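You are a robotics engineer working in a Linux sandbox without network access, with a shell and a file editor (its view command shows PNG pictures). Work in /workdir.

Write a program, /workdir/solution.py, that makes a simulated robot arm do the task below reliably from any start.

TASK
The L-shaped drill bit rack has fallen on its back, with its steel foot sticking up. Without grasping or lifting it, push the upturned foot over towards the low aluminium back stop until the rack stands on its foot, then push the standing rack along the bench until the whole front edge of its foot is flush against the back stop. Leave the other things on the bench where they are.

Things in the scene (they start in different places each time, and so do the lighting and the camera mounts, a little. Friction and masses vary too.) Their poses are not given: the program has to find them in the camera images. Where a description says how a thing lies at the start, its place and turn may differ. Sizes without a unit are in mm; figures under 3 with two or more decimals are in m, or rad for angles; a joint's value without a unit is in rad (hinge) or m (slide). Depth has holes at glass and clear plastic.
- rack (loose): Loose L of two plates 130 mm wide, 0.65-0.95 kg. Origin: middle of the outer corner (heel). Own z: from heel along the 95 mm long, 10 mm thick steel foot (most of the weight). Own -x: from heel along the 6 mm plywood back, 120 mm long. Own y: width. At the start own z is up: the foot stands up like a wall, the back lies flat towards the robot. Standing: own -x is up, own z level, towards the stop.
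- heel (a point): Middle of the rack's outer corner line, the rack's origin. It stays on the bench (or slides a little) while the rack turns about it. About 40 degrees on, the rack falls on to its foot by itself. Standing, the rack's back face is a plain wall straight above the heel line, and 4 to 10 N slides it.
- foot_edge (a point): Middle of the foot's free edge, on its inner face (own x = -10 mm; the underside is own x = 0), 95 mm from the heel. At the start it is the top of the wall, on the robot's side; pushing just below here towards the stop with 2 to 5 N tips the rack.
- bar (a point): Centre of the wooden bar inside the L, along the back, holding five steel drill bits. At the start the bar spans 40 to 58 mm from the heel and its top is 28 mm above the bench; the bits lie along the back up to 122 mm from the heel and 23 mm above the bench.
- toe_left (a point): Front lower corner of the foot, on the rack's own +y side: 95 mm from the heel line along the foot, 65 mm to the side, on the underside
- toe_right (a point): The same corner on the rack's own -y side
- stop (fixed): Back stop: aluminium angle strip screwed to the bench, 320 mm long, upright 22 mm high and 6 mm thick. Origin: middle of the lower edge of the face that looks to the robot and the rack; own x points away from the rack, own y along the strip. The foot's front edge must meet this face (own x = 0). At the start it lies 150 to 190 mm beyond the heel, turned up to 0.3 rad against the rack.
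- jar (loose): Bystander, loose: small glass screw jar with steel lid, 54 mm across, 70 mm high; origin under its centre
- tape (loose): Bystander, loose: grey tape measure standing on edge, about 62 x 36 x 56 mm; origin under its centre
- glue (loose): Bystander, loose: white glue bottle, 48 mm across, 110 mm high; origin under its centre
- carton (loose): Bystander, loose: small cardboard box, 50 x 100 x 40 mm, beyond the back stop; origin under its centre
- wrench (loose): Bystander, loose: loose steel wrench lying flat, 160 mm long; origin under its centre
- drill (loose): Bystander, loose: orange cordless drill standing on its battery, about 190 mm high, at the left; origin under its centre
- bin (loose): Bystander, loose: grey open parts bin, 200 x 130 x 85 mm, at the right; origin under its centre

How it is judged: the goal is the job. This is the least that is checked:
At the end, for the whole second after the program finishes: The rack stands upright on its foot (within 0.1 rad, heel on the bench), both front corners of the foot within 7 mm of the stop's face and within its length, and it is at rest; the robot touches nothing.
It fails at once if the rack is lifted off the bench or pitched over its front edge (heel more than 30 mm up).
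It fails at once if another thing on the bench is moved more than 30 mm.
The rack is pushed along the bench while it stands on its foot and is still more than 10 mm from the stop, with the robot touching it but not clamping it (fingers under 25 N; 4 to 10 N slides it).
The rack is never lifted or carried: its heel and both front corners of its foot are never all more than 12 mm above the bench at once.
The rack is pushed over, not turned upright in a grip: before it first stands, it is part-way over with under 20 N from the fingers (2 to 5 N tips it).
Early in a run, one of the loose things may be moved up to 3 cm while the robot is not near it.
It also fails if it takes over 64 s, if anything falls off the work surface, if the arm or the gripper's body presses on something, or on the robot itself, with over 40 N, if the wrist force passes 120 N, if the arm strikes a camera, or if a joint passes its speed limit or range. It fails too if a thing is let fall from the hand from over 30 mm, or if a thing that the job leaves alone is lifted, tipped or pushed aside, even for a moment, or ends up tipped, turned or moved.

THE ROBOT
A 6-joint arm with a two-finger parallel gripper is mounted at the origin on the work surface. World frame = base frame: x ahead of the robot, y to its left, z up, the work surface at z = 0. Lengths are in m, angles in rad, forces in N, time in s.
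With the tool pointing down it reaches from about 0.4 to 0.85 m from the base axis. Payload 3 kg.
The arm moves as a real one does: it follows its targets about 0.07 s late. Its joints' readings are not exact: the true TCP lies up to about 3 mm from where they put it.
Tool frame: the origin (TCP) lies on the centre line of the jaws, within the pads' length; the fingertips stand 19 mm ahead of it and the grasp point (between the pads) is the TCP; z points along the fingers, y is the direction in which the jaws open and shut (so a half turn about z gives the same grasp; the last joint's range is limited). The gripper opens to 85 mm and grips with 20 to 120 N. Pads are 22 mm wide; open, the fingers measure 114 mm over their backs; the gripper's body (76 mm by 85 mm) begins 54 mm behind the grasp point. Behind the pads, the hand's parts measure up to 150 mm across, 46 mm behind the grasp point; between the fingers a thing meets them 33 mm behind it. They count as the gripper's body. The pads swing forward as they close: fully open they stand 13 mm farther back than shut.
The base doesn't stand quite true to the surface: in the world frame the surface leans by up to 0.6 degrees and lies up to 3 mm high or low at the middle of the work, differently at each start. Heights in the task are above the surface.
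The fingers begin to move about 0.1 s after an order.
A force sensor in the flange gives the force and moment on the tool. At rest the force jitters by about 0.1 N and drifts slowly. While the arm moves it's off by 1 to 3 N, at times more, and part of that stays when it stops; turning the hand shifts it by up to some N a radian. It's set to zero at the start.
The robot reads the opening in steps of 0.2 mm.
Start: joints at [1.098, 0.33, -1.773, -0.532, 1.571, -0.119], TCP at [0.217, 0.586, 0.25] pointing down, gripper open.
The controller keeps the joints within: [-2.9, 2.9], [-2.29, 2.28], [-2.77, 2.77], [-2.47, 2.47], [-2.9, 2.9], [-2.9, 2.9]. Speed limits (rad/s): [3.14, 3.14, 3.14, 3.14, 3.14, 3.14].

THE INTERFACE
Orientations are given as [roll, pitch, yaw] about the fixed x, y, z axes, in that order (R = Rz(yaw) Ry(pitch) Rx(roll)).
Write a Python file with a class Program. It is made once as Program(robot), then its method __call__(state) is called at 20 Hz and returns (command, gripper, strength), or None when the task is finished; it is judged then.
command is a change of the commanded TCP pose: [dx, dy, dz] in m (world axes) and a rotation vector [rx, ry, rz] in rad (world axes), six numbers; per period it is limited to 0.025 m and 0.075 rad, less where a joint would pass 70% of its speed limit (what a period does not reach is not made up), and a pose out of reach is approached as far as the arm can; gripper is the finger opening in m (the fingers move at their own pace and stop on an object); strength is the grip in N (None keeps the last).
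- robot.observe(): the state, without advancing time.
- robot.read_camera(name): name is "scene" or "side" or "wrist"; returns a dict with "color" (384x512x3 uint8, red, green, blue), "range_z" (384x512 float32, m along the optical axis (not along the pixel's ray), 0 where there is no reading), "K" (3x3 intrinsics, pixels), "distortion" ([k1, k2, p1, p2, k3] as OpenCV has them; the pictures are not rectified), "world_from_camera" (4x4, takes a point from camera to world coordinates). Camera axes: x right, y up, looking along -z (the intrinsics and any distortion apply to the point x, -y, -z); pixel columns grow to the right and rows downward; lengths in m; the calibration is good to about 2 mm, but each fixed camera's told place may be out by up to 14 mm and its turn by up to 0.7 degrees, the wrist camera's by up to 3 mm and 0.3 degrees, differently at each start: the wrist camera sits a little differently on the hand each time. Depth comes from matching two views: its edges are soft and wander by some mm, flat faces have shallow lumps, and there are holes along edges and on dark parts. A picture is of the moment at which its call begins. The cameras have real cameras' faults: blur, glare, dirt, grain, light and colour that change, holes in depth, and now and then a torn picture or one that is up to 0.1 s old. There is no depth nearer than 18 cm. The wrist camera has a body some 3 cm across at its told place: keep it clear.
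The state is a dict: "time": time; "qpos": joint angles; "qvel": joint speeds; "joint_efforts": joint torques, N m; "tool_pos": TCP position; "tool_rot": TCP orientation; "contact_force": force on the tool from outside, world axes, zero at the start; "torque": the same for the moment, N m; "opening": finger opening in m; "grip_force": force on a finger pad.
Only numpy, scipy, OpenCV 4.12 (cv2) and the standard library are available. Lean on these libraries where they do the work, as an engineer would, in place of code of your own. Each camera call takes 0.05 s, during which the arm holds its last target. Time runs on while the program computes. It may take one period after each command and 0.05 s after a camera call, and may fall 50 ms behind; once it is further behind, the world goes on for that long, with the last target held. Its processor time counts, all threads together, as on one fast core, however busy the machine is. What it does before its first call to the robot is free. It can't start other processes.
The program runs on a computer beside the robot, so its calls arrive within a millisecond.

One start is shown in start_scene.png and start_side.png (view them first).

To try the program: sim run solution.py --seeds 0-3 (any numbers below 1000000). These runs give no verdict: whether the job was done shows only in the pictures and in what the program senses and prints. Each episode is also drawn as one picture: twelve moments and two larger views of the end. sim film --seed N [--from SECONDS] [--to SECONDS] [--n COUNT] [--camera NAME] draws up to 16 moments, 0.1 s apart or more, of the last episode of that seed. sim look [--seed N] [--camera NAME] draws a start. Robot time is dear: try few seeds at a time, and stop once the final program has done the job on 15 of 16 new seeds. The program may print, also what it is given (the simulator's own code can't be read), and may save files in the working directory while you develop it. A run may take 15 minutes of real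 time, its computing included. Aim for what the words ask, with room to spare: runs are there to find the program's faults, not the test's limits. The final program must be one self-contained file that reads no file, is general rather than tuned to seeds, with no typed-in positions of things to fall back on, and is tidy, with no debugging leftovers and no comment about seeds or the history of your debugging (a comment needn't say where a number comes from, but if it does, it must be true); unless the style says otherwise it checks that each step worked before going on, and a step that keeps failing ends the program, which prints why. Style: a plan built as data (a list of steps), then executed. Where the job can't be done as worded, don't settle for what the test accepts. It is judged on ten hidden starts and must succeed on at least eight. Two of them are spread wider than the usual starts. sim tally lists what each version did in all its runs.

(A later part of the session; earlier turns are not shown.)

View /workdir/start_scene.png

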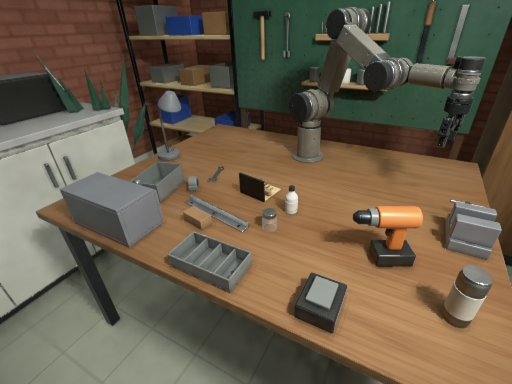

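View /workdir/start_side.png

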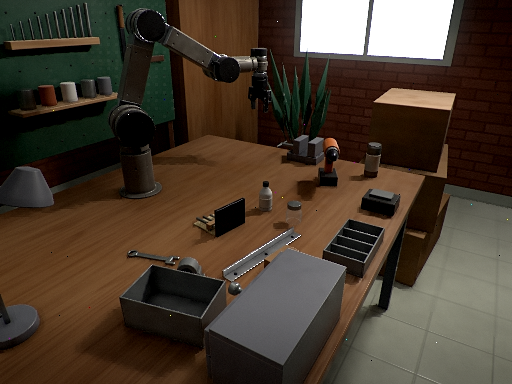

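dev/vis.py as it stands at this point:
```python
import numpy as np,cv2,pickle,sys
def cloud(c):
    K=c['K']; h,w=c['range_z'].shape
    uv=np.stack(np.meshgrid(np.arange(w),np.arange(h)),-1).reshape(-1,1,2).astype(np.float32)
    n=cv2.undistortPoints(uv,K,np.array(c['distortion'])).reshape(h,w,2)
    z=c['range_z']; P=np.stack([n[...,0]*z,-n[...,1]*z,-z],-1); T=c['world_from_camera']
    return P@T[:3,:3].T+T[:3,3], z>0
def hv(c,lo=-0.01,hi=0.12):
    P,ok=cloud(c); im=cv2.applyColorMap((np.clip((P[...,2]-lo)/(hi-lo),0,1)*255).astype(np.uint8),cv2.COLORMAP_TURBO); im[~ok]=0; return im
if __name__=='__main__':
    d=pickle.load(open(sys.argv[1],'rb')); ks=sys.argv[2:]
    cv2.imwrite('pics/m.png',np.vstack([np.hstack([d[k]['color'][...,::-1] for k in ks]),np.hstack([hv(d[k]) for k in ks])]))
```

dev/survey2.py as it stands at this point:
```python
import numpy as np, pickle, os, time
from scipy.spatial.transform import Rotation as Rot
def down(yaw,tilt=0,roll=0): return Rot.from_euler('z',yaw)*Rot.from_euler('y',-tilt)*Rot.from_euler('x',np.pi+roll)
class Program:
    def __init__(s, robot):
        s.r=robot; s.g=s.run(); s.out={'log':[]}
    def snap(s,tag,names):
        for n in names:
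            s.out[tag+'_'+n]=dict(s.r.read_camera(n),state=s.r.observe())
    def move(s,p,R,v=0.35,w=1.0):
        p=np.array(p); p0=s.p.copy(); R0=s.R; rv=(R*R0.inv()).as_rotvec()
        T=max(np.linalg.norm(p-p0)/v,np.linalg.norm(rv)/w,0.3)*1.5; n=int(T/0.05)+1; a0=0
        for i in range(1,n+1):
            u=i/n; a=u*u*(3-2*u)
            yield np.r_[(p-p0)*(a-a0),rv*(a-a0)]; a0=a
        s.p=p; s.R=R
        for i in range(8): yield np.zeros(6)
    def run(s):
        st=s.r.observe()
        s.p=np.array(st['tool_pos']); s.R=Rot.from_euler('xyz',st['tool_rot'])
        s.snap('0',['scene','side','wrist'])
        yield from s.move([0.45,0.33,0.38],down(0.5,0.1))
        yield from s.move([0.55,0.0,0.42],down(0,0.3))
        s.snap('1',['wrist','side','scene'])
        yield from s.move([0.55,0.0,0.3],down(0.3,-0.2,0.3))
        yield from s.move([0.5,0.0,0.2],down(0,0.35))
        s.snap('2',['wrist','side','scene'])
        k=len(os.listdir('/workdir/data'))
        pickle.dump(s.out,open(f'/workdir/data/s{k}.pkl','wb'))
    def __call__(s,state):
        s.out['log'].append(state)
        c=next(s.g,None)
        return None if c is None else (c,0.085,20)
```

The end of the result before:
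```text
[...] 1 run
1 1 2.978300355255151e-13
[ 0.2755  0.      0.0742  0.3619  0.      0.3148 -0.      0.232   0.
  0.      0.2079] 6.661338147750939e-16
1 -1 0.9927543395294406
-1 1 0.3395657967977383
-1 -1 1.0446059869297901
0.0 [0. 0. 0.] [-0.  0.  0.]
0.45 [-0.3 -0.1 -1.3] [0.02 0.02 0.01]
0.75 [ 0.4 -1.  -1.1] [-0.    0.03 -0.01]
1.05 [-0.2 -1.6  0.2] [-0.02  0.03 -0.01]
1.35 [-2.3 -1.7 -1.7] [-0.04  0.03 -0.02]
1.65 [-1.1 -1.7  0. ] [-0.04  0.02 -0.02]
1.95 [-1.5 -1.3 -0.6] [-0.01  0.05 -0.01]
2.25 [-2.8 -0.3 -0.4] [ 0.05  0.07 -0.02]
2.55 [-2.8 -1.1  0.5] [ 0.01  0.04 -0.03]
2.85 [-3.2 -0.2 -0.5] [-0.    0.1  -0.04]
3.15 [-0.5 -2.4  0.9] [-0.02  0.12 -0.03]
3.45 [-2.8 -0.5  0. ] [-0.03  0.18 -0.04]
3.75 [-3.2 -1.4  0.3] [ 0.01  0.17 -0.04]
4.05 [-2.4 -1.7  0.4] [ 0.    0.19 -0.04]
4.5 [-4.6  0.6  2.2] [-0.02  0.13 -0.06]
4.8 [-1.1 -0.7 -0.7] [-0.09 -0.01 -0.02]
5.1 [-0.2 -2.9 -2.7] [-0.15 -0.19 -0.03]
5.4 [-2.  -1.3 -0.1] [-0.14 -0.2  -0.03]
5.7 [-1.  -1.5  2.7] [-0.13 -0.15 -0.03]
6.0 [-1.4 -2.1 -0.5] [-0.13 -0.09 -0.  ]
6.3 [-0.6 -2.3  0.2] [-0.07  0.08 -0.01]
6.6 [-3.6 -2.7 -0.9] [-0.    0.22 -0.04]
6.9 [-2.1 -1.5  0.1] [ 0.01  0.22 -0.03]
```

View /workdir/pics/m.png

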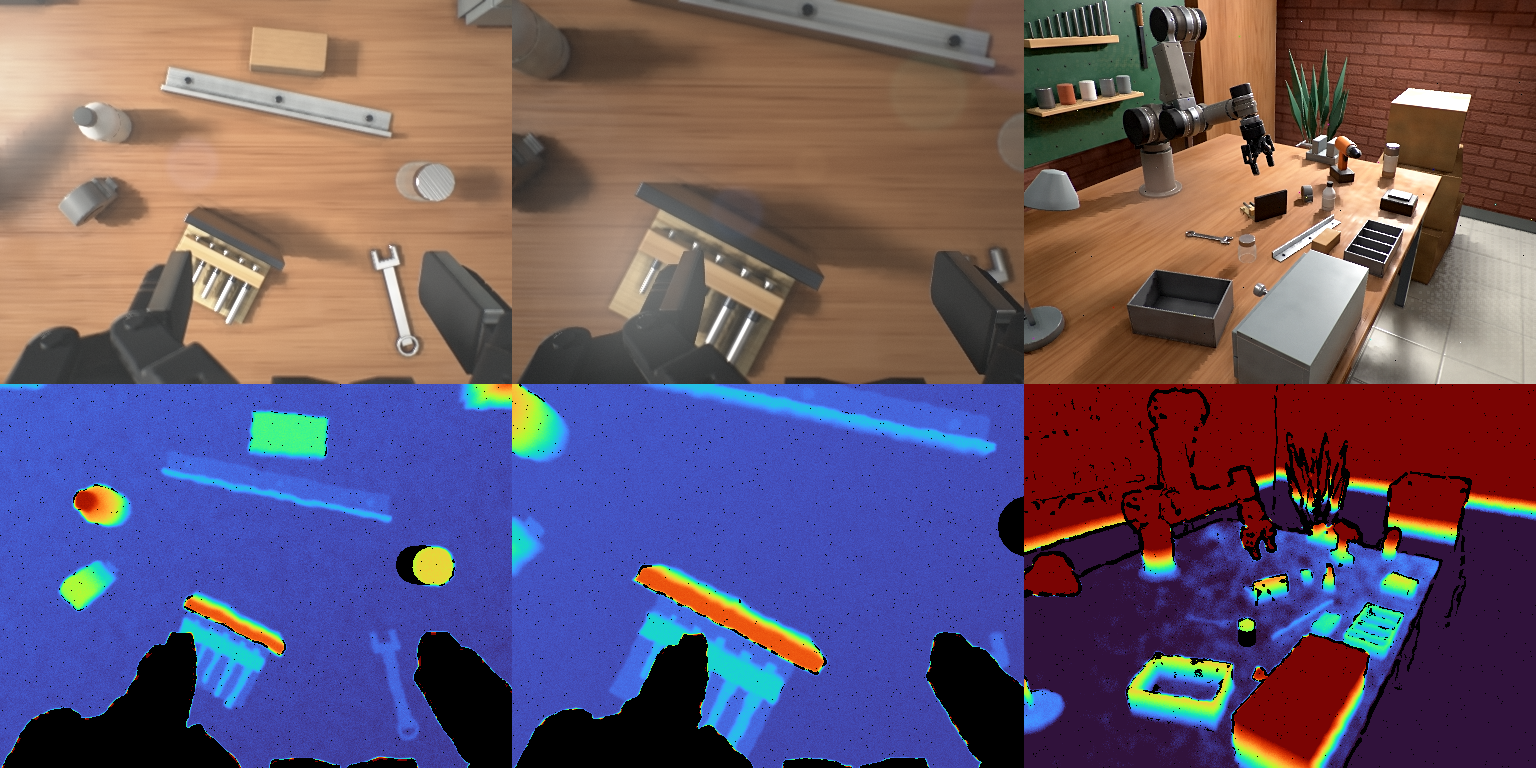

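```bash
cd /workdir; cat > dev/ik.py <<'E'
import numpy as np,pickle,sys
sys.path.insert(0,'dev')
from scipy.spatial.transform import Rotation as Rot
from scipy.optimize import least_squares
from vis import cloud
e=Rot.from_euler
def down(yaw,tilt=0): return e('z',yaw)*e('y',-tilt)*e('x',np.pi)
def fk(q):
    R1=e('z',q[0]);R2=R1*e('y',q[1]);R3=R2*e('y',-q[2]);R4=R3*e('y',q[3]-np.pi/2);R6=R4*e('x',q[4]+np.pi/2)*e('z',q[5])
    p4=np.array([0,0,.2755])+R1.apply([0,.0742,0])+R2.apply([0,0,.3619])+R3.apply([0,0,.3148])
    return p4+R4.apply([.232,0,0])+R6.apply([0,0,.2079]),R6,p4
def ik(p,R):
    f=lambda q:np.r_[fk(q)[0]-p,(fk(q)[1]*R.inv()).as_rotvec()]
    return least_squares(f,[0,.5,-2.3,-1.3,1.57,0]).x
if __name__=='__main__':
  for x in(.40,.44,.48,.52):
    for t in(0,10,15,20,25,30):
        q=ik(np.array([x,0,.035]),down(0,np.radians(t))); p4=fk(q)[2]; print(x,t,q.round(2),p4.round(3))
  for f,k in(('s0','1_wrist'),('s1','1_wrist')):
    P,ok=cloud(pickle.load(open(f'data/{f}.pkl','rb'))[k]); m=ok&(abs(P[...,2]-.095)<.006)&(abs(P[...,1])<.13)&(P[...,0]<.6); print(P[m].mean(0))
  print(pickle.load(open(f'data/s1.pkl','rb'))['2_side']['state'])
E
python3 dev/ik.py; python3 -c "
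import pickle,cv2,numpy as np
d=pickle.load(open('data/s1.pkl','rb'))
a=d['2_side']['color'][0:230,70:300,::-1];b=d['2_scene']['color'][0:230,200:430,::-1]
cv2.imwrite('pics/m.png',cv2.resize(np.hstack([a,b]),None,fx=3.5,fy=3.5,interpolation=cv2.INTER_CUBIC))"
```

View /workdir/pics/m.png

```text
0.4 0 [-0.19  0.72 -2.67 -1.82  1.57 -0.19] [0.172 0.043 0.243]
0.4 10 [-0.21  1.06 -2.72 -2.38  1.61 -0.2 ] [0.14  0.047 0.2  ]
0.4 15 [-0.22  1.24 -2.72 -2.64  1.63 -0.21] [0.127 0.048 0.177]
0.4 20 [-0.23  1.4  -2.69 -2.85  1.65 -0.21] [0.116 0.049 0.153]
0.4 25 [-0.24  1.53 -2.64 -3.03  1.67 -0.22] [0.107 0.05  0.128]
0.4 30 [-0.25  3.74 -3.7  -6.39  1.7  -0.22] [0.1   0.051 0.102]
0.44 0 [-0.17  0.68 -2.54 -1.65  1.57 -0.17] [0.211 0.039 0.243]
0.44 10 [-0.18  0.94 -2.61 -2.14  1.6  -0.18] [0.179 0.042 0.2  ]
0.44 15 [-0.19  1.08 -2.61 -2.38  1.62 -0.19] [0.166 0.043 0.177]
0.44 20 [-0.2   1.23 -2.59 -2.59  1.64 -0.19] [0.155 0.044 0.152]
0.44 25 [-0.21  1.36 -2.56 -2.78  1.66 -0.19] [0.146 0.044 0.127]
0.44 30 [-0.22  1.47 -2.51 -2.92  1.68 -0.19] [0.139 0.045 0.101]
0.48 0 [-0.16  0.68 -2.42 -1.52  1.57 -0.16] [0.251 0.036 0.243]
0.48 10 [-0.17  0.88 -2.49 -1.96  1.6  -0.17] [0.219 0.038 0.2  ]
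0.48 15 [-0.17  1.   -2.5  -2.18  1.62 -0.17] [0.205 0.039 0.177]
0.48 20 [-0.18  1.12 -2.49 -2.38  1.63 -0.17] [0.194 0.04  0.152]
0.48 25 [-0.19  1.24 -2.46 -2.56  1.65 -0.17] [0.185 0.04  0.127]
0.48 30 [-0.2   1.35 -2.42 -2.72  1.67 -0.17] [0.178 0.04  0.101]
0.52 0 [-0.14  0.69 -2.28 -1.41  1.57 -0.14] [0.29  0.033 0.243]
0.52 10 [-0.15  0.85 -2.36 -1.82  1.6  -0.15] [0.258 0.035 0.2  ]
0.52 15 [-0.16  0.95 -2.38 -2.02  1.61 -0.15] [0.245 0.036 0.176]
0.52 20 [-0.17  1.06 -2.38 -2.21  1.63 -0.16] [0.234 0.036 0.152]
0.52 25 [-0.17  1.16 -2.36 -2.38  1.64 -0.16] [0.224 0.036 0.127]
0.52 30 [-0.18  1.27 -2.33 -2.54  1.66 -0.16] [0.218 0.036 0.1  ]
[ 0.49851832 -0.00866035  0.09638378]
[0.50387152 0.04237166 0.09391917]
{'time': 7.2, 'qpos': array([-0.17585959,  0.30261475, -2.52031444, -1.58790057,  1.6352435 ,
       -0.16992358]), 'qvel': array([ 7.86185909e-03, -4.78331167e-05, -5.88707781e-03, -4.79902951e-03,
       -4.38901598e-03,  3.19539709e-03]), 'joint_efforts': array([ 15.26531641,   5.31665319,  -3.41572644, -13.2950952 ,
        -1.49257292,   1.32831789]), 'tool_pos': array([ 5.01618609e-01, -1.83992199e-04,  2.02552416e-01]), 'tool_rot': array([-3.13712371, -0.34163853,  0.00421922]), 'contact_force': array([-2.89268133, -1.84555243,  0.40709794]), 'torque': array([-0.00058027,  0.20495303, -0.03519119]), 'grip_force': 0.0, 'opening': 0.084975}
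```

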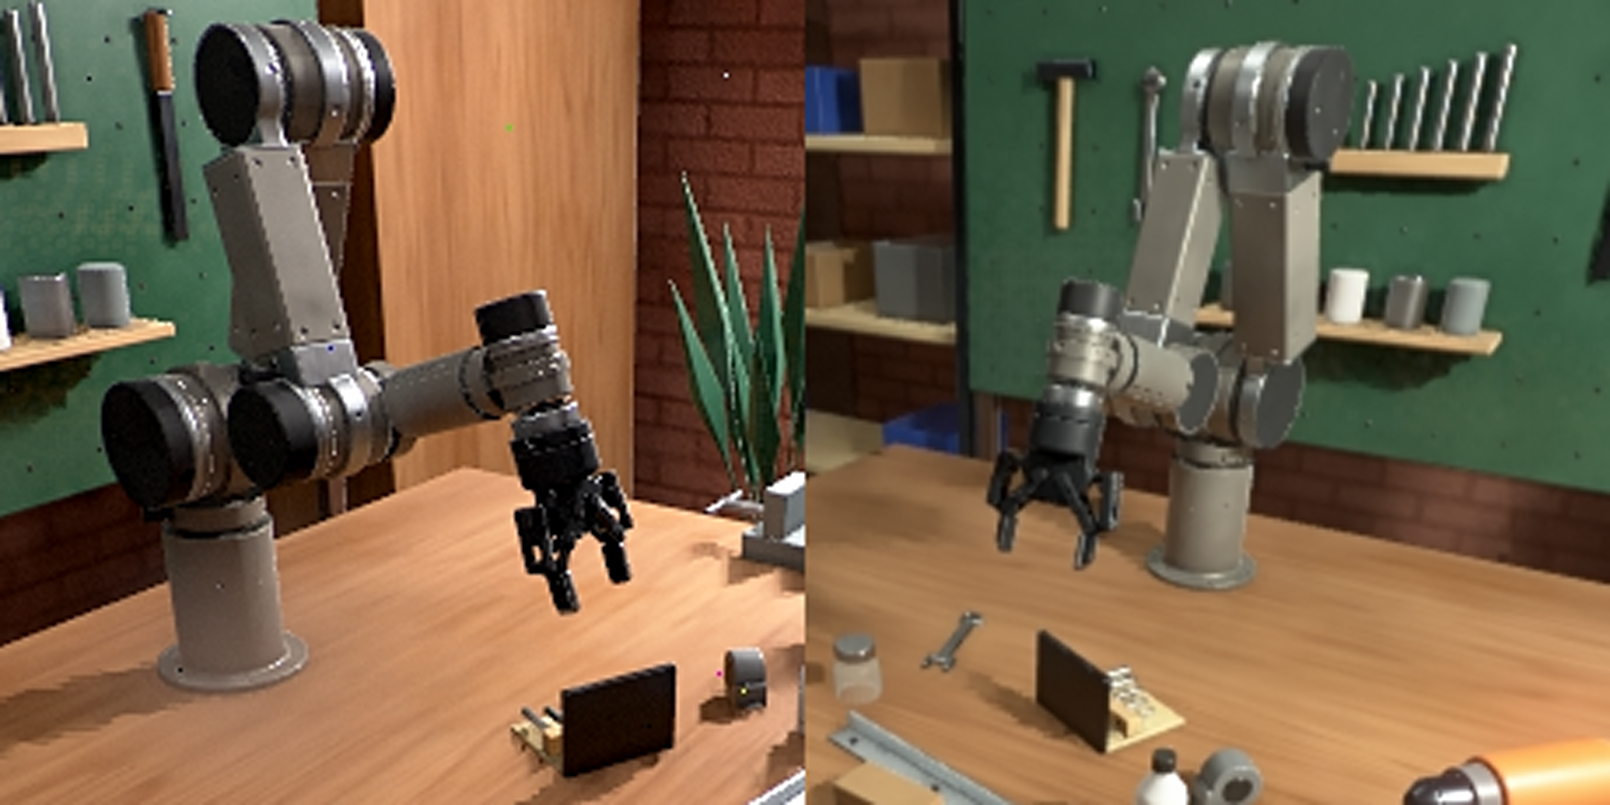

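```bash
cd /workdir; cat > solution.py <<'E'
"""Tip the fallen drill bit rack on to its foot, then slide it flush against the back stop.

The job is the list PLAN at the end of the planning section. Each step turns what has been seen
into a list of force-guarded moves; after them the wrist camera looks and the step is checked.
Units are m, rad, N and s. A hand pose is [x, y, z, yaw, tilt]: the TCP, the heading of the
camera side of the hand, and how far the fingers point forward from straight down.
"""
from dataclasses import dataclass
from typing import Callable, Optional

import cv2
import numpy as np
from scipy.spatial.transform import Rotation

# Rack and stop
RACK_WIDTH = 0.130
FOOT_LENGTH = 0.095
FOOT_THICKNESS = 0.010
RACK_HEIGHT = 0.122
STOP_LENGTH = 0.320

# Hand
PERIOD = 0.05
MAX_OPENING = 0.085
GRIP = 20.0
PAD_HALF_WIDTH = 0.011
TIP_AHEAD_SHUT = 0.019
TIP_SWING = 0.013
BODY_BEHIND = 0.054
BODY_HALF_DEPTH = 0.038
CAMERA_IN_TOOL = np.array([0.077, -0.020, -0.124])
CAMERA_TILT = 0.30          # hand tilt at which the wrist camera looks straight down

# Arm, fitted to its joint and TCP readings
SHOULDER_HEIGHT, SIDE_OFFSET = 0.2755, 0.0742
UPPER_ARM, FOREARM, WRIST_LINK, HAND_LINK = 0.3619, 0.3148, 0.2320, 0.2079
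MAX_ELBOW_FOLD, MAX_WRIST_FOLD = 2.62, 2.38

# Motion
TRAVEL_SPEED, APPROACH_SPEED, TIP_SPEED, SLIDE_SPEED, CREEP_SPEED = 0.25, 0.07, 0.045, 0.03, 0.006
ACCELERATION = 0.6
METRES_PER_RAD = 0.2
TRAVEL_FORCE, APPROACH_FORCE, TIP_FORCE, SEAT_FORCE = 20.0, 9.0, 14.0, 16.0
CLEAR_HEIGHT = 0.21         # TCP height at which the hand passes well over the rack
STANDOFF = 0.018

# Looking: camera places (bearing, radius) that between them cover the arm's reach
SURVEY_VIEWS = [(0.0, 0.54), (0.0, 0.66), (0.0, 0.46), (0.35, 0.56), (-0.35, 0.56)]
SURVEY_HEIGHT, INSPECT_HEIGHT = 0.60, 0.48

# Tipping
TIP_OPENING = 0.004
TIP_RADIUS = FOOT_LENGTH - 0.011
TIP_ANGLE = np.radians(55)
TIP_LEAN = np.radians(20)

# Sliding
SLIDE_OPENING = 0.060
SLIDE_TILTS = np.radians(np.arange(22, 7, -1))
STRAIGHT_RUN = 0.012        # the rack is square to the stop this far before it
OVERTRAVEL = 0.008
END_MARGIN = 0.020
FLUSH_GAP = 0.0035

TIME_LIMIT = 61.0


class StepFailed(Exception):
    """A step did not do its work; the message says why."""


# ---------------------------------------------------------------- geometry

def wrap(angle):
    return (angle + np.pi) % (2 * np.pi) - np.pi


@dataclass(frozen=True)
class Frame:
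    """A place on the bench. Its coordinates are (ahead, left)."""
    origin: np.ndarray
    yaw: float

    @property
    def axes(self):
        c, s = np.cos(self.yaw), np.sin(self.yaw)
        return np.array([[c, s], [-s, c]])

    def to_world(self, local):
        return self.origin + np.asarray(local) @ self.axes

    def to_local(self, xy):
        return (np.asarray(xy) - self.origin) @ self.axes.T

    def shifted(self, ahead, left=0.0):
        return Frame(self.to_world([ahead, left]), self.yaw)


def hand_rotation(yaw, tilt):
    return Rotation.from_euler("xyz", [np.pi, -tilt, yaw])


def pose_placing(tool_point, world_point, yaw, tilt):
    """The hand pose that puts a point of the hand at a point of the world."""
    return np.r_[world_point - hand_rotation(yaw, tilt).apply(tool_point), yaw, tilt]


def fingertip(opening):
    """Middle of the fingertips' leading edge, in the tool frame."""
    return np.array([PAD_HALF_WIDTH, 0.0, TIP_AHEAD_SHUT - TIP_SWING * (opening / MAX_OPENING) ** 2])


def arm_has_room(pose):
    """Whether the arm takes this pose without folding its elbow or wrist too far."""
    fingers = hand_rotation(*pose[3:]).apply([0, 0, 1])
    wrist = pose[:3] - HAND_LINK * fingers
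    radius = np.hypot(*wrist[:2])
    bearing = np.arctan2(wrist[1], wrist[0]) - np.arcsin(SIDE_OFFSET / radius)
    pitch = np.arctan2(fingers[:2] @ [np.cos(bearing), np.sin(bearing)], -fingers[2])
    out = np.sqrt(radius ** 2 - SIDE_OFFSET ** 2) - WRIST_LINK * np.cos(pitch)
    up = wrist[2] - WRIST_LINK * np.sin(pitch) - SHOULDER_HEIGHT
    cos_elbow = (out ** 2 + up ** 2 - UPPER_ARM ** 2 - FOREARM ** 2) / (2 * UPPER_ARM * FOREARM)
    if abs(cos_elbow) > 1:
        return False
    elbow = np.arccos(cos_elbow)
    shoulder = np.arctan2(out, up) - np.arctan2(FOREARM * np.sin(elbow), UPPER_ARM + FOREARM * cos_elbow)
    return elbow < MAX_ELBOW_FOLD and shoulder + elbow + pitch - np.pi / 2 < MAX_WRIST_FOLD


# ---------------------------------------------------------------- perception

@dataclass(frozen=True)
class View:
    """A depth picture as points over the bench."""
    xy: np.ndarray
    height: np.ndarray
    bench: np.ndarray       # the bench is z = bench . (x, y, 1)


@dataclass(frozen=True)
class Wall:
    """A thing that is known from above by the top edge of a thin upright plate."""
    band: tuple             # heights between which the top edge is seen
    length: float
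    origin_ahead: float     # the thing's origin, ahead of the plate's mid-plane
    patch: tuple            # a flat part beside the plate: (from, to) ahead of the origin ...
    patch_height: tuple     # ... and the heights between which it must be seen


LYING_RACK = Wall((0.086, 0.104), RACK_WIDTH, 0.005, (-0.054, -0.044), (0.020, 0.034))
STANDING_RACK = Wall((0.108, 0.132), RACK_WIDTH, -0.003, (0.050, 0.080), (0.005, 0.015))
STOP = Wall((0.014, 0.028), STOP_LENGTH, -0.003, (0.012, 0.024), (-0.002, 0.009))


def take_view(robot):
    """Median of three wrist pictures, which outvotes a torn one. The arm must be at rest."""
    shots = [robot.read_camera("wrist") for _ in range(3)]
    depth = np.median([shot["range_z"] for shot in shots], axis=0)
    camera = shots[-1]
    rows, cols = np.nonzero(depth > 0.18)
    if len(rows) < 5000:
        raise StepFailed("the wrist camera gives no depth")
    pixels = np.c_[cols, rows].astype(np.float32)[:, None]
    rays = cv2.undistortPoints(pixels, np.asarray(camera["K"]), np.asarray(camera["distortion"]))[:, 0]
    local = np.c_[rays[:, 0], -rays[:, 1], -np.ones(len(rays))] * depth[rows, cols, None]
    to_world = np.asarray(camera["world_from_camera"])
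    points = local @ to_world[:3, :3].T + to_world[:3, 3]

    basis, z = np.c_[points[:, :2], np.ones(len(points))], points[:, 2]
    bench = np.zeros(3)
    for tolerance in (0.020, 0.008, 0.004, 0.003):
        flat = np.flatnonzero(abs(z - basis @ bench) < tolerance)[::10]
        if len(flat) < 200:
            raise StepFailed("the bench is not in view")
        bench = np.linalg.lstsq(basis[flat], z[flat], rcond=None)[0]
    return View(points[:, :2], z - basis @ bench, bench)


def top_edges(view, band, cell=0.002):
    """Connected groups of points within a height band that have nothing taller next to them."""
    raised = (view.height > band[0]) & (np.hypot(*view.xy.T) < 1.2)
    xy, inside = view.xy[raised], view.height[raised] < band[1]
    if not inside.any():
        return []
    cells = ((xy - xy.min(axis=0)) / cell).astype(int)

    def grown(chosen, size):
        grid = np.zeros(cells.max(axis=0) + 1, np.uint8)
        grid[tuple(cells[chosen].T)] = 1
        return cv2.dilate(grid, np.ones((size, size), np.uint8))

    top = inside & (grown(~inside, 7)[tuple(cells.T)] == 0)
    labels = cv2.connectedComponents(grown(top, 5))[1][tuple(cells[top].T)]
    return [xy[top][labels == label] for label in np.flatnonzero(np.bincount(labels) >= 60)]


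def fit_edge(xy):
    """Frame in the middle of a line of points, facing away from the robot, and the line's length."""
    near = np.ones(len(xy), bool)
    for tolerance in (0.010, 0.007, 0.007):
        line = cv2.fitLine(xy[near].astype(np.float32), cv2.DIST_L1, 0, 1e-5, 1e-4).ravel().astype(float)
        normal = np.array([line[1], -line[0]])
        normal *= np.sign(normal @ line[2:])
        frame = Frame(line[2:], np.arctan2(normal[1], normal[0]))
        ahead, left = frame.to_local(xy).T
        near = abs(ahead) < tolerance
        if near.mean() < 0.6:
            return frame, 0.0
    right_end, left_end = np.percentile(left[near], [0.5, 99.5])
    return frame.shifted(0.0, (right_end + left_end) / 2), left_end - right_end


def find(view, wall):
    """The frame of a thing in the view, or None."""
    matches = []
    for xy in top_edges(view, wall.band):
        edge, length = fit_edge(xy)
        frame = edge.shifted(wall.origin_ahead)
        misfit = abs(length / wall.length - 1)
        if misfit > 0.12:
            continue
        ahead, left = frame.to_local(view.xy).T
        patch = view.height[(ahead > wall.patch[0]) & (ahead < wall.patch[1]) & (abs(left) < 0.4 * wall.length)]
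        if len(patch) > 30 and wall.patch_height[0] < np.median(patch) < wall.patch_height[1]:
            matches.append((misfit, frame))
    return min(matches, key=lambda match: match[0])[1] if matches else None


@dataclass
class Scene:
    """What is known of the bench. The rack's frame is at its heel and faces the stop."""
    view: Optional[View] = None
    rack: Optional[Frame] = None
    stop: Optional[Frame] = None
    standing: bool = False
    rack_in_view: bool = False

    def update(self, view):
        upright = find(view, STANDING_RACK)
        rack = upright or find(view, LYING_RACK)
        self.view, self.rack_in_view = view, rack is not None
        self.stop = find(view, STOP) or self.stop
        if rack:
            self.rack, self.standing = rack, upright is not None

    def above(self, xy, height):
        return np.r_[xy, self.view.bench @ np.r_[xy, 1.0] + height]

    def toes(self):
        """The standing rack's front corners in the stop's frame."""
        corners = [[FOOT_LENGTH, RACK_WIDTH / 2], [FOOT_LENGTH, -RACK_WIDTH / 2]]
        return self.stop.to_local(self.rack.to_world(corners))


# ---------------------------------------------------------------- planning

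@dataclass(frozen=True)
class Move:
    """Go through hand poses; halt if the force on the hand changes by more than max_force."""
    name: str
    path: list
    opening: float
    speed: float = TRAVEL_SPEED
    max_force: float = TRAVEL_FORCE
    creep: float = 0.0              # length of the last stretch, done slowly
    ends_on_contact: bool = False   # reaching max_force is how this move should end
    retreat: float = 0.0            # afterwards, however it ended, draw back this far


@dataclass(frozen=True)
class Step:
    name: str
    moves: Callable                 # (scene, attempt) -> list of Move
    viewpoint: Callable             # (scene, attempt) -> hand pose from which the step is checked
    check: Callable                 # (scene) -> None, or raises StepFailed
    attempts: int


def camera_over(xy, height, yaw):
    return pose_placing(CAMERA_IN_TOOL, np.r_[xy, height], yaw, CAMERA_TILT)


def at_clear_height(pose):
    return np.r_[pose[:2], max(pose[2], CLEAR_HEIGHT), pose[3:]]


def survey_view(scene, attempt):
    bearing, radius = SURVEY_VIEWS[attempt]
    return camera_over(radius * np.array([np.cos(bearing), np.sin(bearing)]), SURVEY_HEIGHT, bearing)


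def close_view(scene, attempt):
    """Just over the place where the fingers go down into the L, higher on further attempts."""
    return np.r_[scene.rack.to_world([-0.035, 0.0]), CLEAR_HEIGHT + 0.08 * attempt, scene.rack.yaw, 0.0]


def inspection_view(scene, attempt):
    return camera_over(scene.rack.to_world([0.015, 0.0]), INSPECT_HEIGHT + 0.03 * attempt, scene.stop.yaw)


def seated_view(scene, attempt):
    left = scene.toes()[:, 1].mean()
    return camera_over(scene.stop.to_world([-FOOT_LENGTH, left]), INSPECT_HEIGHT + 0.03 * attempt, scene.stop.yaw)


def no_moves(scene, attempt):
    return []


def tipping_moves(scene, attempt):
    """The fingertips follow the circle of a point just under the foot's edge, about the heel.

    The hand leans forward as it goes, out of the way of the back and the bits rising behind it.
    """
    if scene.standing or not scene.rack_in_view:
        return []

    def on_foot(angle, ahead=0.0):
        c, s = np.cos(angle), np.sin(angle)
        xy = scene.rack.to_world([TIP_RADIUS * s - FOOT_THICKNESS * c + ahead, 0.0])
        point = scene.above(xy, TIP_RADIUS * c + FOOT_THICKNESS * s)
        return pose_placing(fingertip(TIP_OPENING), point, scene.rack.yaw, -TIP_LEAN * angle / TIP_ANGLE)

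    start = on_foot(0.0, -STANDOFF)
    arc = [on_foot(angle) for angle in np.linspace(0.0, TIP_ANGLE, 12)] + [on_foot(TIP_ANGLE, 0.012)]
    return [
        Move("move over the rack", [at_clear_height(start)], TIP_OPENING),
        Move("go down behind the foot", [start], TIP_OPENING, APPROACH_SPEED, APPROACH_FORCE),
        Move("push the foot over", arc, TIP_OPENING, TIP_SPEED, TIP_FORCE),
    ]


def sliding_track(scene):
    """Frames of the heel from where it is to flush with the stop, turning square on the way."""
    rack, stop = scene.rack, scene.stop
    turn = wrap(rack.yaw - stop.yaw)
    start = stop.to_local(rack.to_world([FOOT_LENGTH / 2, 0.0]))
    distance = max(-FOOT_LENGTH / 2 - start[0], 0.0)
    turning_run = max(distance - STRAIGHT_RUN, 0.0)
    room = (STOP_LENGTH - RACK_WIDTH) / 2 - END_MARGIN
    left = np.clip(start[1] + turning_run * np.tan(turn / 2), -room, room)
    track = []
    if turning_run > 0.005:
        for share in np.linspace(0.0, 1.0, 9):
            middle = start + share * np.array([turning_run, left - start[1]])
            track.append(Frame(stop.to_world(middle), stop.yaw + (1 - share) * turn).shifted(-FOOT_LENGTH / 2))
    else:
        left = stop.to_local(rack.origin)[1]
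        track.append(Frame(rack.origin, stop.yaw))
    return track + [stop.shifted(-FOOT_LENGTH, left)]


def sliding_moves(scene, attempt):
    """Two spread fingertips push the back, so that the rack keeps the heading of the hand.

    The hand tilts as far as the arm allows, so that the fingertips lead, and pushes as low
    as keeps its body above the rack.
    """
    if not (scene.standing and scene.rack_in_view):
        return []
    track = sliding_track(scene)
    track = [track[0].shifted(-STANDOFF)] + track + [track[-1].shifted(OVERTRAVEL)]
    tip = fingertip(SLIDE_OPENING)
    for tilt in SLIDE_TILTS:
        body_over_tip = hand_rotation(0.0, tilt).apply([BODY_HALF_DEPTH, 0.0, -BODY_BEHIND] - tip)[2]
        height = RACK_HEIGHT - body_over_tip
        path = [pose_placing(tip, scene.above(heel.origin, height), heel.yaw, tilt) for heel in track]
        hover = at_clear_height(path[0])
        if all(arm_has_room(pose) for pose in path + list(np.linspace(hover, path[0], 5))):
            return [
                Move("move behind the rack", [hover], SLIDE_OPENING),
                Move("go down behind the back", path[:1], SLIDE_OPENING, APPROACH_SPEED, APPROACH_FORCE),
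                Move("push the rack to the stop", path[1:], SLIDE_OPENING, SLIDE_SPEED, SEAT_FORCE,
                     creep=OVERTRAVEL + 0.007, ends_on_contact=True, retreat=STANDOFF),
            ]
    raise StepFailed("the arm has no room to get behind the rack")


def check_found(scene):
    if scene.rack is None or scene.stop is None:
        raise StepFailed(f"the {'rack' if scene.rack is None else 'stop'} was not seen")


def check_in_view(scene):
    if not scene.rack_in_view:
        raise StepFailed("the rack is not seen where it should be")


def check_standing(scene):
    check_in_view(scene)
    if not scene.standing:
        raise StepFailed("the rack still lies on its back")


def check_flush(scene):
    check_standing(scene)
    ahead, left = scene.toes().T
    if max(abs(left)) > STOP_LENGTH / 2:
        raise StepFailed("the foot reaches past the end of the stop")
    if max(-ahead) > FLUSH_GAP:
        raise StepFailed(f"the foot's corners are {-1000 * ahead[0]:.1f} and {-1000 * ahead[1]:.1f} mm from the stop")


PLAN = [
    Step("find the rack and the stop", no_moves, survey_view, check_found, len(SURVEY_VIEWS)),
    Step("locate the rack from close by", no_moves, close_view, check_in_view, 3),
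    Step("tip the rack on to its foot", tipping_moves, inspection_view, check_standing, 3),
    Step("slide the rack against the stop", sliding_moves, seated_view, check_flush, 3),
]


# ---------------------------------------------------------------- execution

class Program:
    def __init__(self, robot):
        self.robot = robot
        self.scene = Scene()
        self.state = None
        self.opening = TIP_OPENING
        self.commands = self.run(PLAN)

    def __call__(self, state):
        self.state = state
        command = next(self.commands, None)
        return None if command is None else (command, self.opening, GRIP)

    def run(self, plan):
        for step in plan:
            for attempt in range(step.attempts):
                try:
                    yield from self.attempt(step, attempt)
                    break
                except StepFailed as failure:
                    print(f"{step.name}, attempt {attempt + 1}: {failure}")
            else:
                print(f"Gave up: could not {step.name}.")
                return
        print("Done: the rack stands flush against the stop.")

    def attempt(self, step, attempt):
        """Make the step's moves, rise clear, look, and check the outcome."""
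        try:
            for move in step.moves(self.scene, attempt):
                yield from self.execute(move)
        except StepFailed as failure:
            print(f"{step.name}: {failure}")
        yield from self.execute(Move("rise clear", [at_clear_height(self.pose())], self.opening))
        yield from self.execute(Move("move to look", [step.viewpoint(self.scene, attempt)], TIP_OPENING))
        yield from self.wait(0.15)
        self.scene.update(take_view(self.robot))
        step.check(self.scene)

    def execute(self, move):
        halted = yield from self.follow(move)
        if move.retreat:
            pose = self.pose()
            pose[:2] = Frame(pose[:2], pose[3]).to_world([-move.retreat, 0.0])
            yield from self.follow(Move("draw back", [pose], move.opening, APPROACH_SPEED, np.inf))
        if halted and not move.ends_on_contact:
            raise StepFailed(f"met more than {move.max_force:.0f} N on the way to {move.name}")

    def follow(self, move):
        """Run along the move's path; returns whether the force limit halted it."""
        self.opening = move.opening
        path = np.array([self.pose()] + list(move.path))
        path[:, 3] = np.unwrap(path[:, 3])
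        lengths = np.linalg.norm(np.diff(path, axis=0) * [1, 1, 1, METRES_PER_RAD, METRES_PER_RAD], axis=1)
        marks = np.r_[0.0, np.cumsum(lengths)]
        if marks[-1] < 0.001:
            return False
        force_at_rest = np.array(self.state["contact_force"])
        target, rotation = path[0, :3], Rotation.from_euler("xyz", self.state["tool_rot"])
        done = speed = 0.0
        while done < marks[-1]:
            if np.linalg.norm(self.state["contact_force"] - force_at_rest) > move.max_force:
                return True
            braking_run = max(marks[-1] - move.creep - done, 0.0)
            speed = min(move.speed, speed + ACCELERATION * PERIOD,
                        max(CREEP_SPEED, np.sqrt(ACCELERATION * braking_run)))
            done += speed * PERIOD
            pose = np.array([np.interp(done, marks, column) for column in path.T])
            next_rotation = hand_rotation(*pose[3:])
            yield np.r_[pose[:3] - target, (next_rotation * rotation.inv()).as_rotvec()]
            target, rotation = pose[:3], next_rotation
        yield from self.wait(0.2)
        return False

    def wait(self, seconds):
        for _ in range(round(seconds / PERIOD)):
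            yield np.zeros(6)

    def pose(self):
        _, pitch, yaw = self.state["tool_rot"]
        return np.r_[self.state["tool_pos"], yaw, -pitch]
E
cat > dev/harness_tail.py <<'E'

# ======== development harness (appended to a copy of the solution) ========
import pickle as _pk, os as _os
_Base = Program
class _Rob:
    def __init__(s, r, log): s.r, s.log = r, log
    def observe(s): return s.r.observe()
    def read_camera(s, n):
        c = s.r.read_camera(n); s.log['frames'].append(c); return c
class Program(_Base):
    def __init__(s, robot):
        s.log = dict(frames=[], states=[]); s.cur = ''
        super().__init__(_Rob(robot, s.log))
        up = s.scene.update
        def upd(v):
            up(v); sc = s.scene
            f = lambda F: None if F is None else f"({F.origin[0]:.4f},{F.origin[1]:.4f},{F.yaw:.3f})"
            print(f"  t={s.state['time']:.1f} rack {f(sc.rack)} seen={sc.rack_in_view} st={sc.standing} stop {f(sc.stop)}", (sc.toes()*1000).round(1).tolist() if sc.standing else '')
        s.scene.update = upd
    def follow(s, move):
        s.cur = move.name; f0 = np.array(s.state['contact_force']); n = len(s.log['states'])
        h = yield from super().follow(move)
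        S = s.log['states'][n:]
        if S and (move.name.startswith(('push', 'go down')) or h):
            F = np.array([np.linalg.norm(x['contact_force']-f0) for x in S])
            print(f"  {move.name}: halted={h} Fmed={np.median(F):.1f} Fmax={F.max():.1f} tilt={np.degrees(move.path[-1][4]):.0f} short={1000*np.linalg.norm(s.state['tool_pos']-move.path[-1][:3]):.1f} q3,q4={np.min([x['qpos'][2:4] for x in S],0).round(2)}")
        return h
    def __call__(s, state):
        s.log['states'].append(dict(state, move=s.cur))
        r = super().__call__(state)
        if r is None:
            k = len(_os.listdir('/workdir/data')); _pk.dump(s.log, open(f'/workdir/data/r{k}.pkl', 'wb')); print('log', k)
        return r
E
cat > dev/offline.py <<'E'
import sys,pickle,time; sys.path.insert(0,'.')
import numpy as np, solution as S
class R:
    def __init__(s,f): s.f=iter(f)
    def read_camera(s,n): return next(s.f)
for f,ks in(('s0',['1_wrist','2_wrist','3_wrist']),('s1',['1_wrist','2_wrist'])):
    d=pickle.load(open(f'data/{f}.pkl','rb'))
    for k in ks:
        t=time.time(); v=S.take_view(R([d[k]]*3))
        print(f,k,[S.find(v,w) for w in(S.LYING_RACK,S.STANDING_RACK,S.STOP)],time.time()-t)
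        print([round(S.fit_edge(x)[1],3) for x in S.top_edges(v,S.STOP.band)],[round(S.fit_edge(x)[1],3) for x in S.top_edges(v,S.LYING_RACK.band)])
E
python3 dev/offline.py
```

```text
s0 1_wrist [None, None, None] 0.07228207588195801
[np.float64(0.027)] [np.float64(0.035), np.float64(0.016), np.float64(0.044)]
s0 2_wrist [Frame(origin=array([ 0.50315438, -0.00638944]), yaw=np.float64(0.17153592698683362)), None, None] 0.10774898529052734
[np.float64(0.018), np.float64(0.03), np.float64(0.028), np.float64(0.04)] [np.float64(0.128)]
s0 3_wrist [None, None, Frame(origin=array([0.67372082, 0.03957635]), yaw=np.float64(0.22689243109007748))] 0.08536529541015625
[np.float64(0.316)] []
s1 1_wrist [None, None, Frame(origin=array([ 0.66668602, -0.01173651]), yaw=np.float64(-0.20741767114071605))] 0.08301353454589844
[0.0, np.float64(0.315), np.float64(0.054)] [np.float64(0.064), np.float64(0.012)]
s1 2_wrist [Frame(origin=array([0.5078715 , 0.03917147]), yaw=np.float64(-0.4710799052997254)), None, None] 0.12511467933654785
[np.float64(0.015), np.float64(0.272)] [np.float64(0.128)]
```

```bash
cd /workdir; cat > dev/o2.py <<'E'
import sys,pickle,time; sys.path.insert(0,'.')
import numpy as np, solution as S, cv2
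class R:
    def __init__(s,f): s.f=iter(f)
    def read_camera(s,n): return next(s.f)
def prof(v,F,half,sc=5):
    a,l=F.to_local(v.xy).T; m=(abs(l)<half)&(a>-.07)&(a<.11)
    im=np.full((140*sc,180*sc//2+1,3),255,np.uint8); im=np.full((140*sc,180*sc,3),255,np.uint8)
    for z in range(0,130,10): cv2.line(im,(0,(130-z)*sc),(999,(130-z)*sc),(220,220,220))
    for x in range(-70,110,10): cv2.line(im,((x+70)*sc,0),((x+70)*sc,999),(0,0,255) if x==0 else (220,220,220))
    r=((130-v.height[m]*1000)*sc).astype(int).clip(0,140*sc-1); c=((a[m]*1000+70)*sc).astype(int); im[r,c]=0
    return im
if __name__=='__main__':
    ims=[]
    for f,k,k2 in(('s0','1_wrist','2_wrist'),('s1','1_wrist','2_wrist')):
        d=pickle.load(open(f'data/{f}.pkl','rb')); v=S.take_view(R([d[k]]*3)); v2=S.take_view(R([d[k2]]*3)); F=S.find(v2,S.LYING_RACK)
        ims.append(np.hstack([prof(v,F,.055),prof(v2,F,.055)]))
    cv2.imwrite('pics/m.png',np.vstack(ims))
E
python3 dev/o2.py
```

View /workdir/pics/m.png

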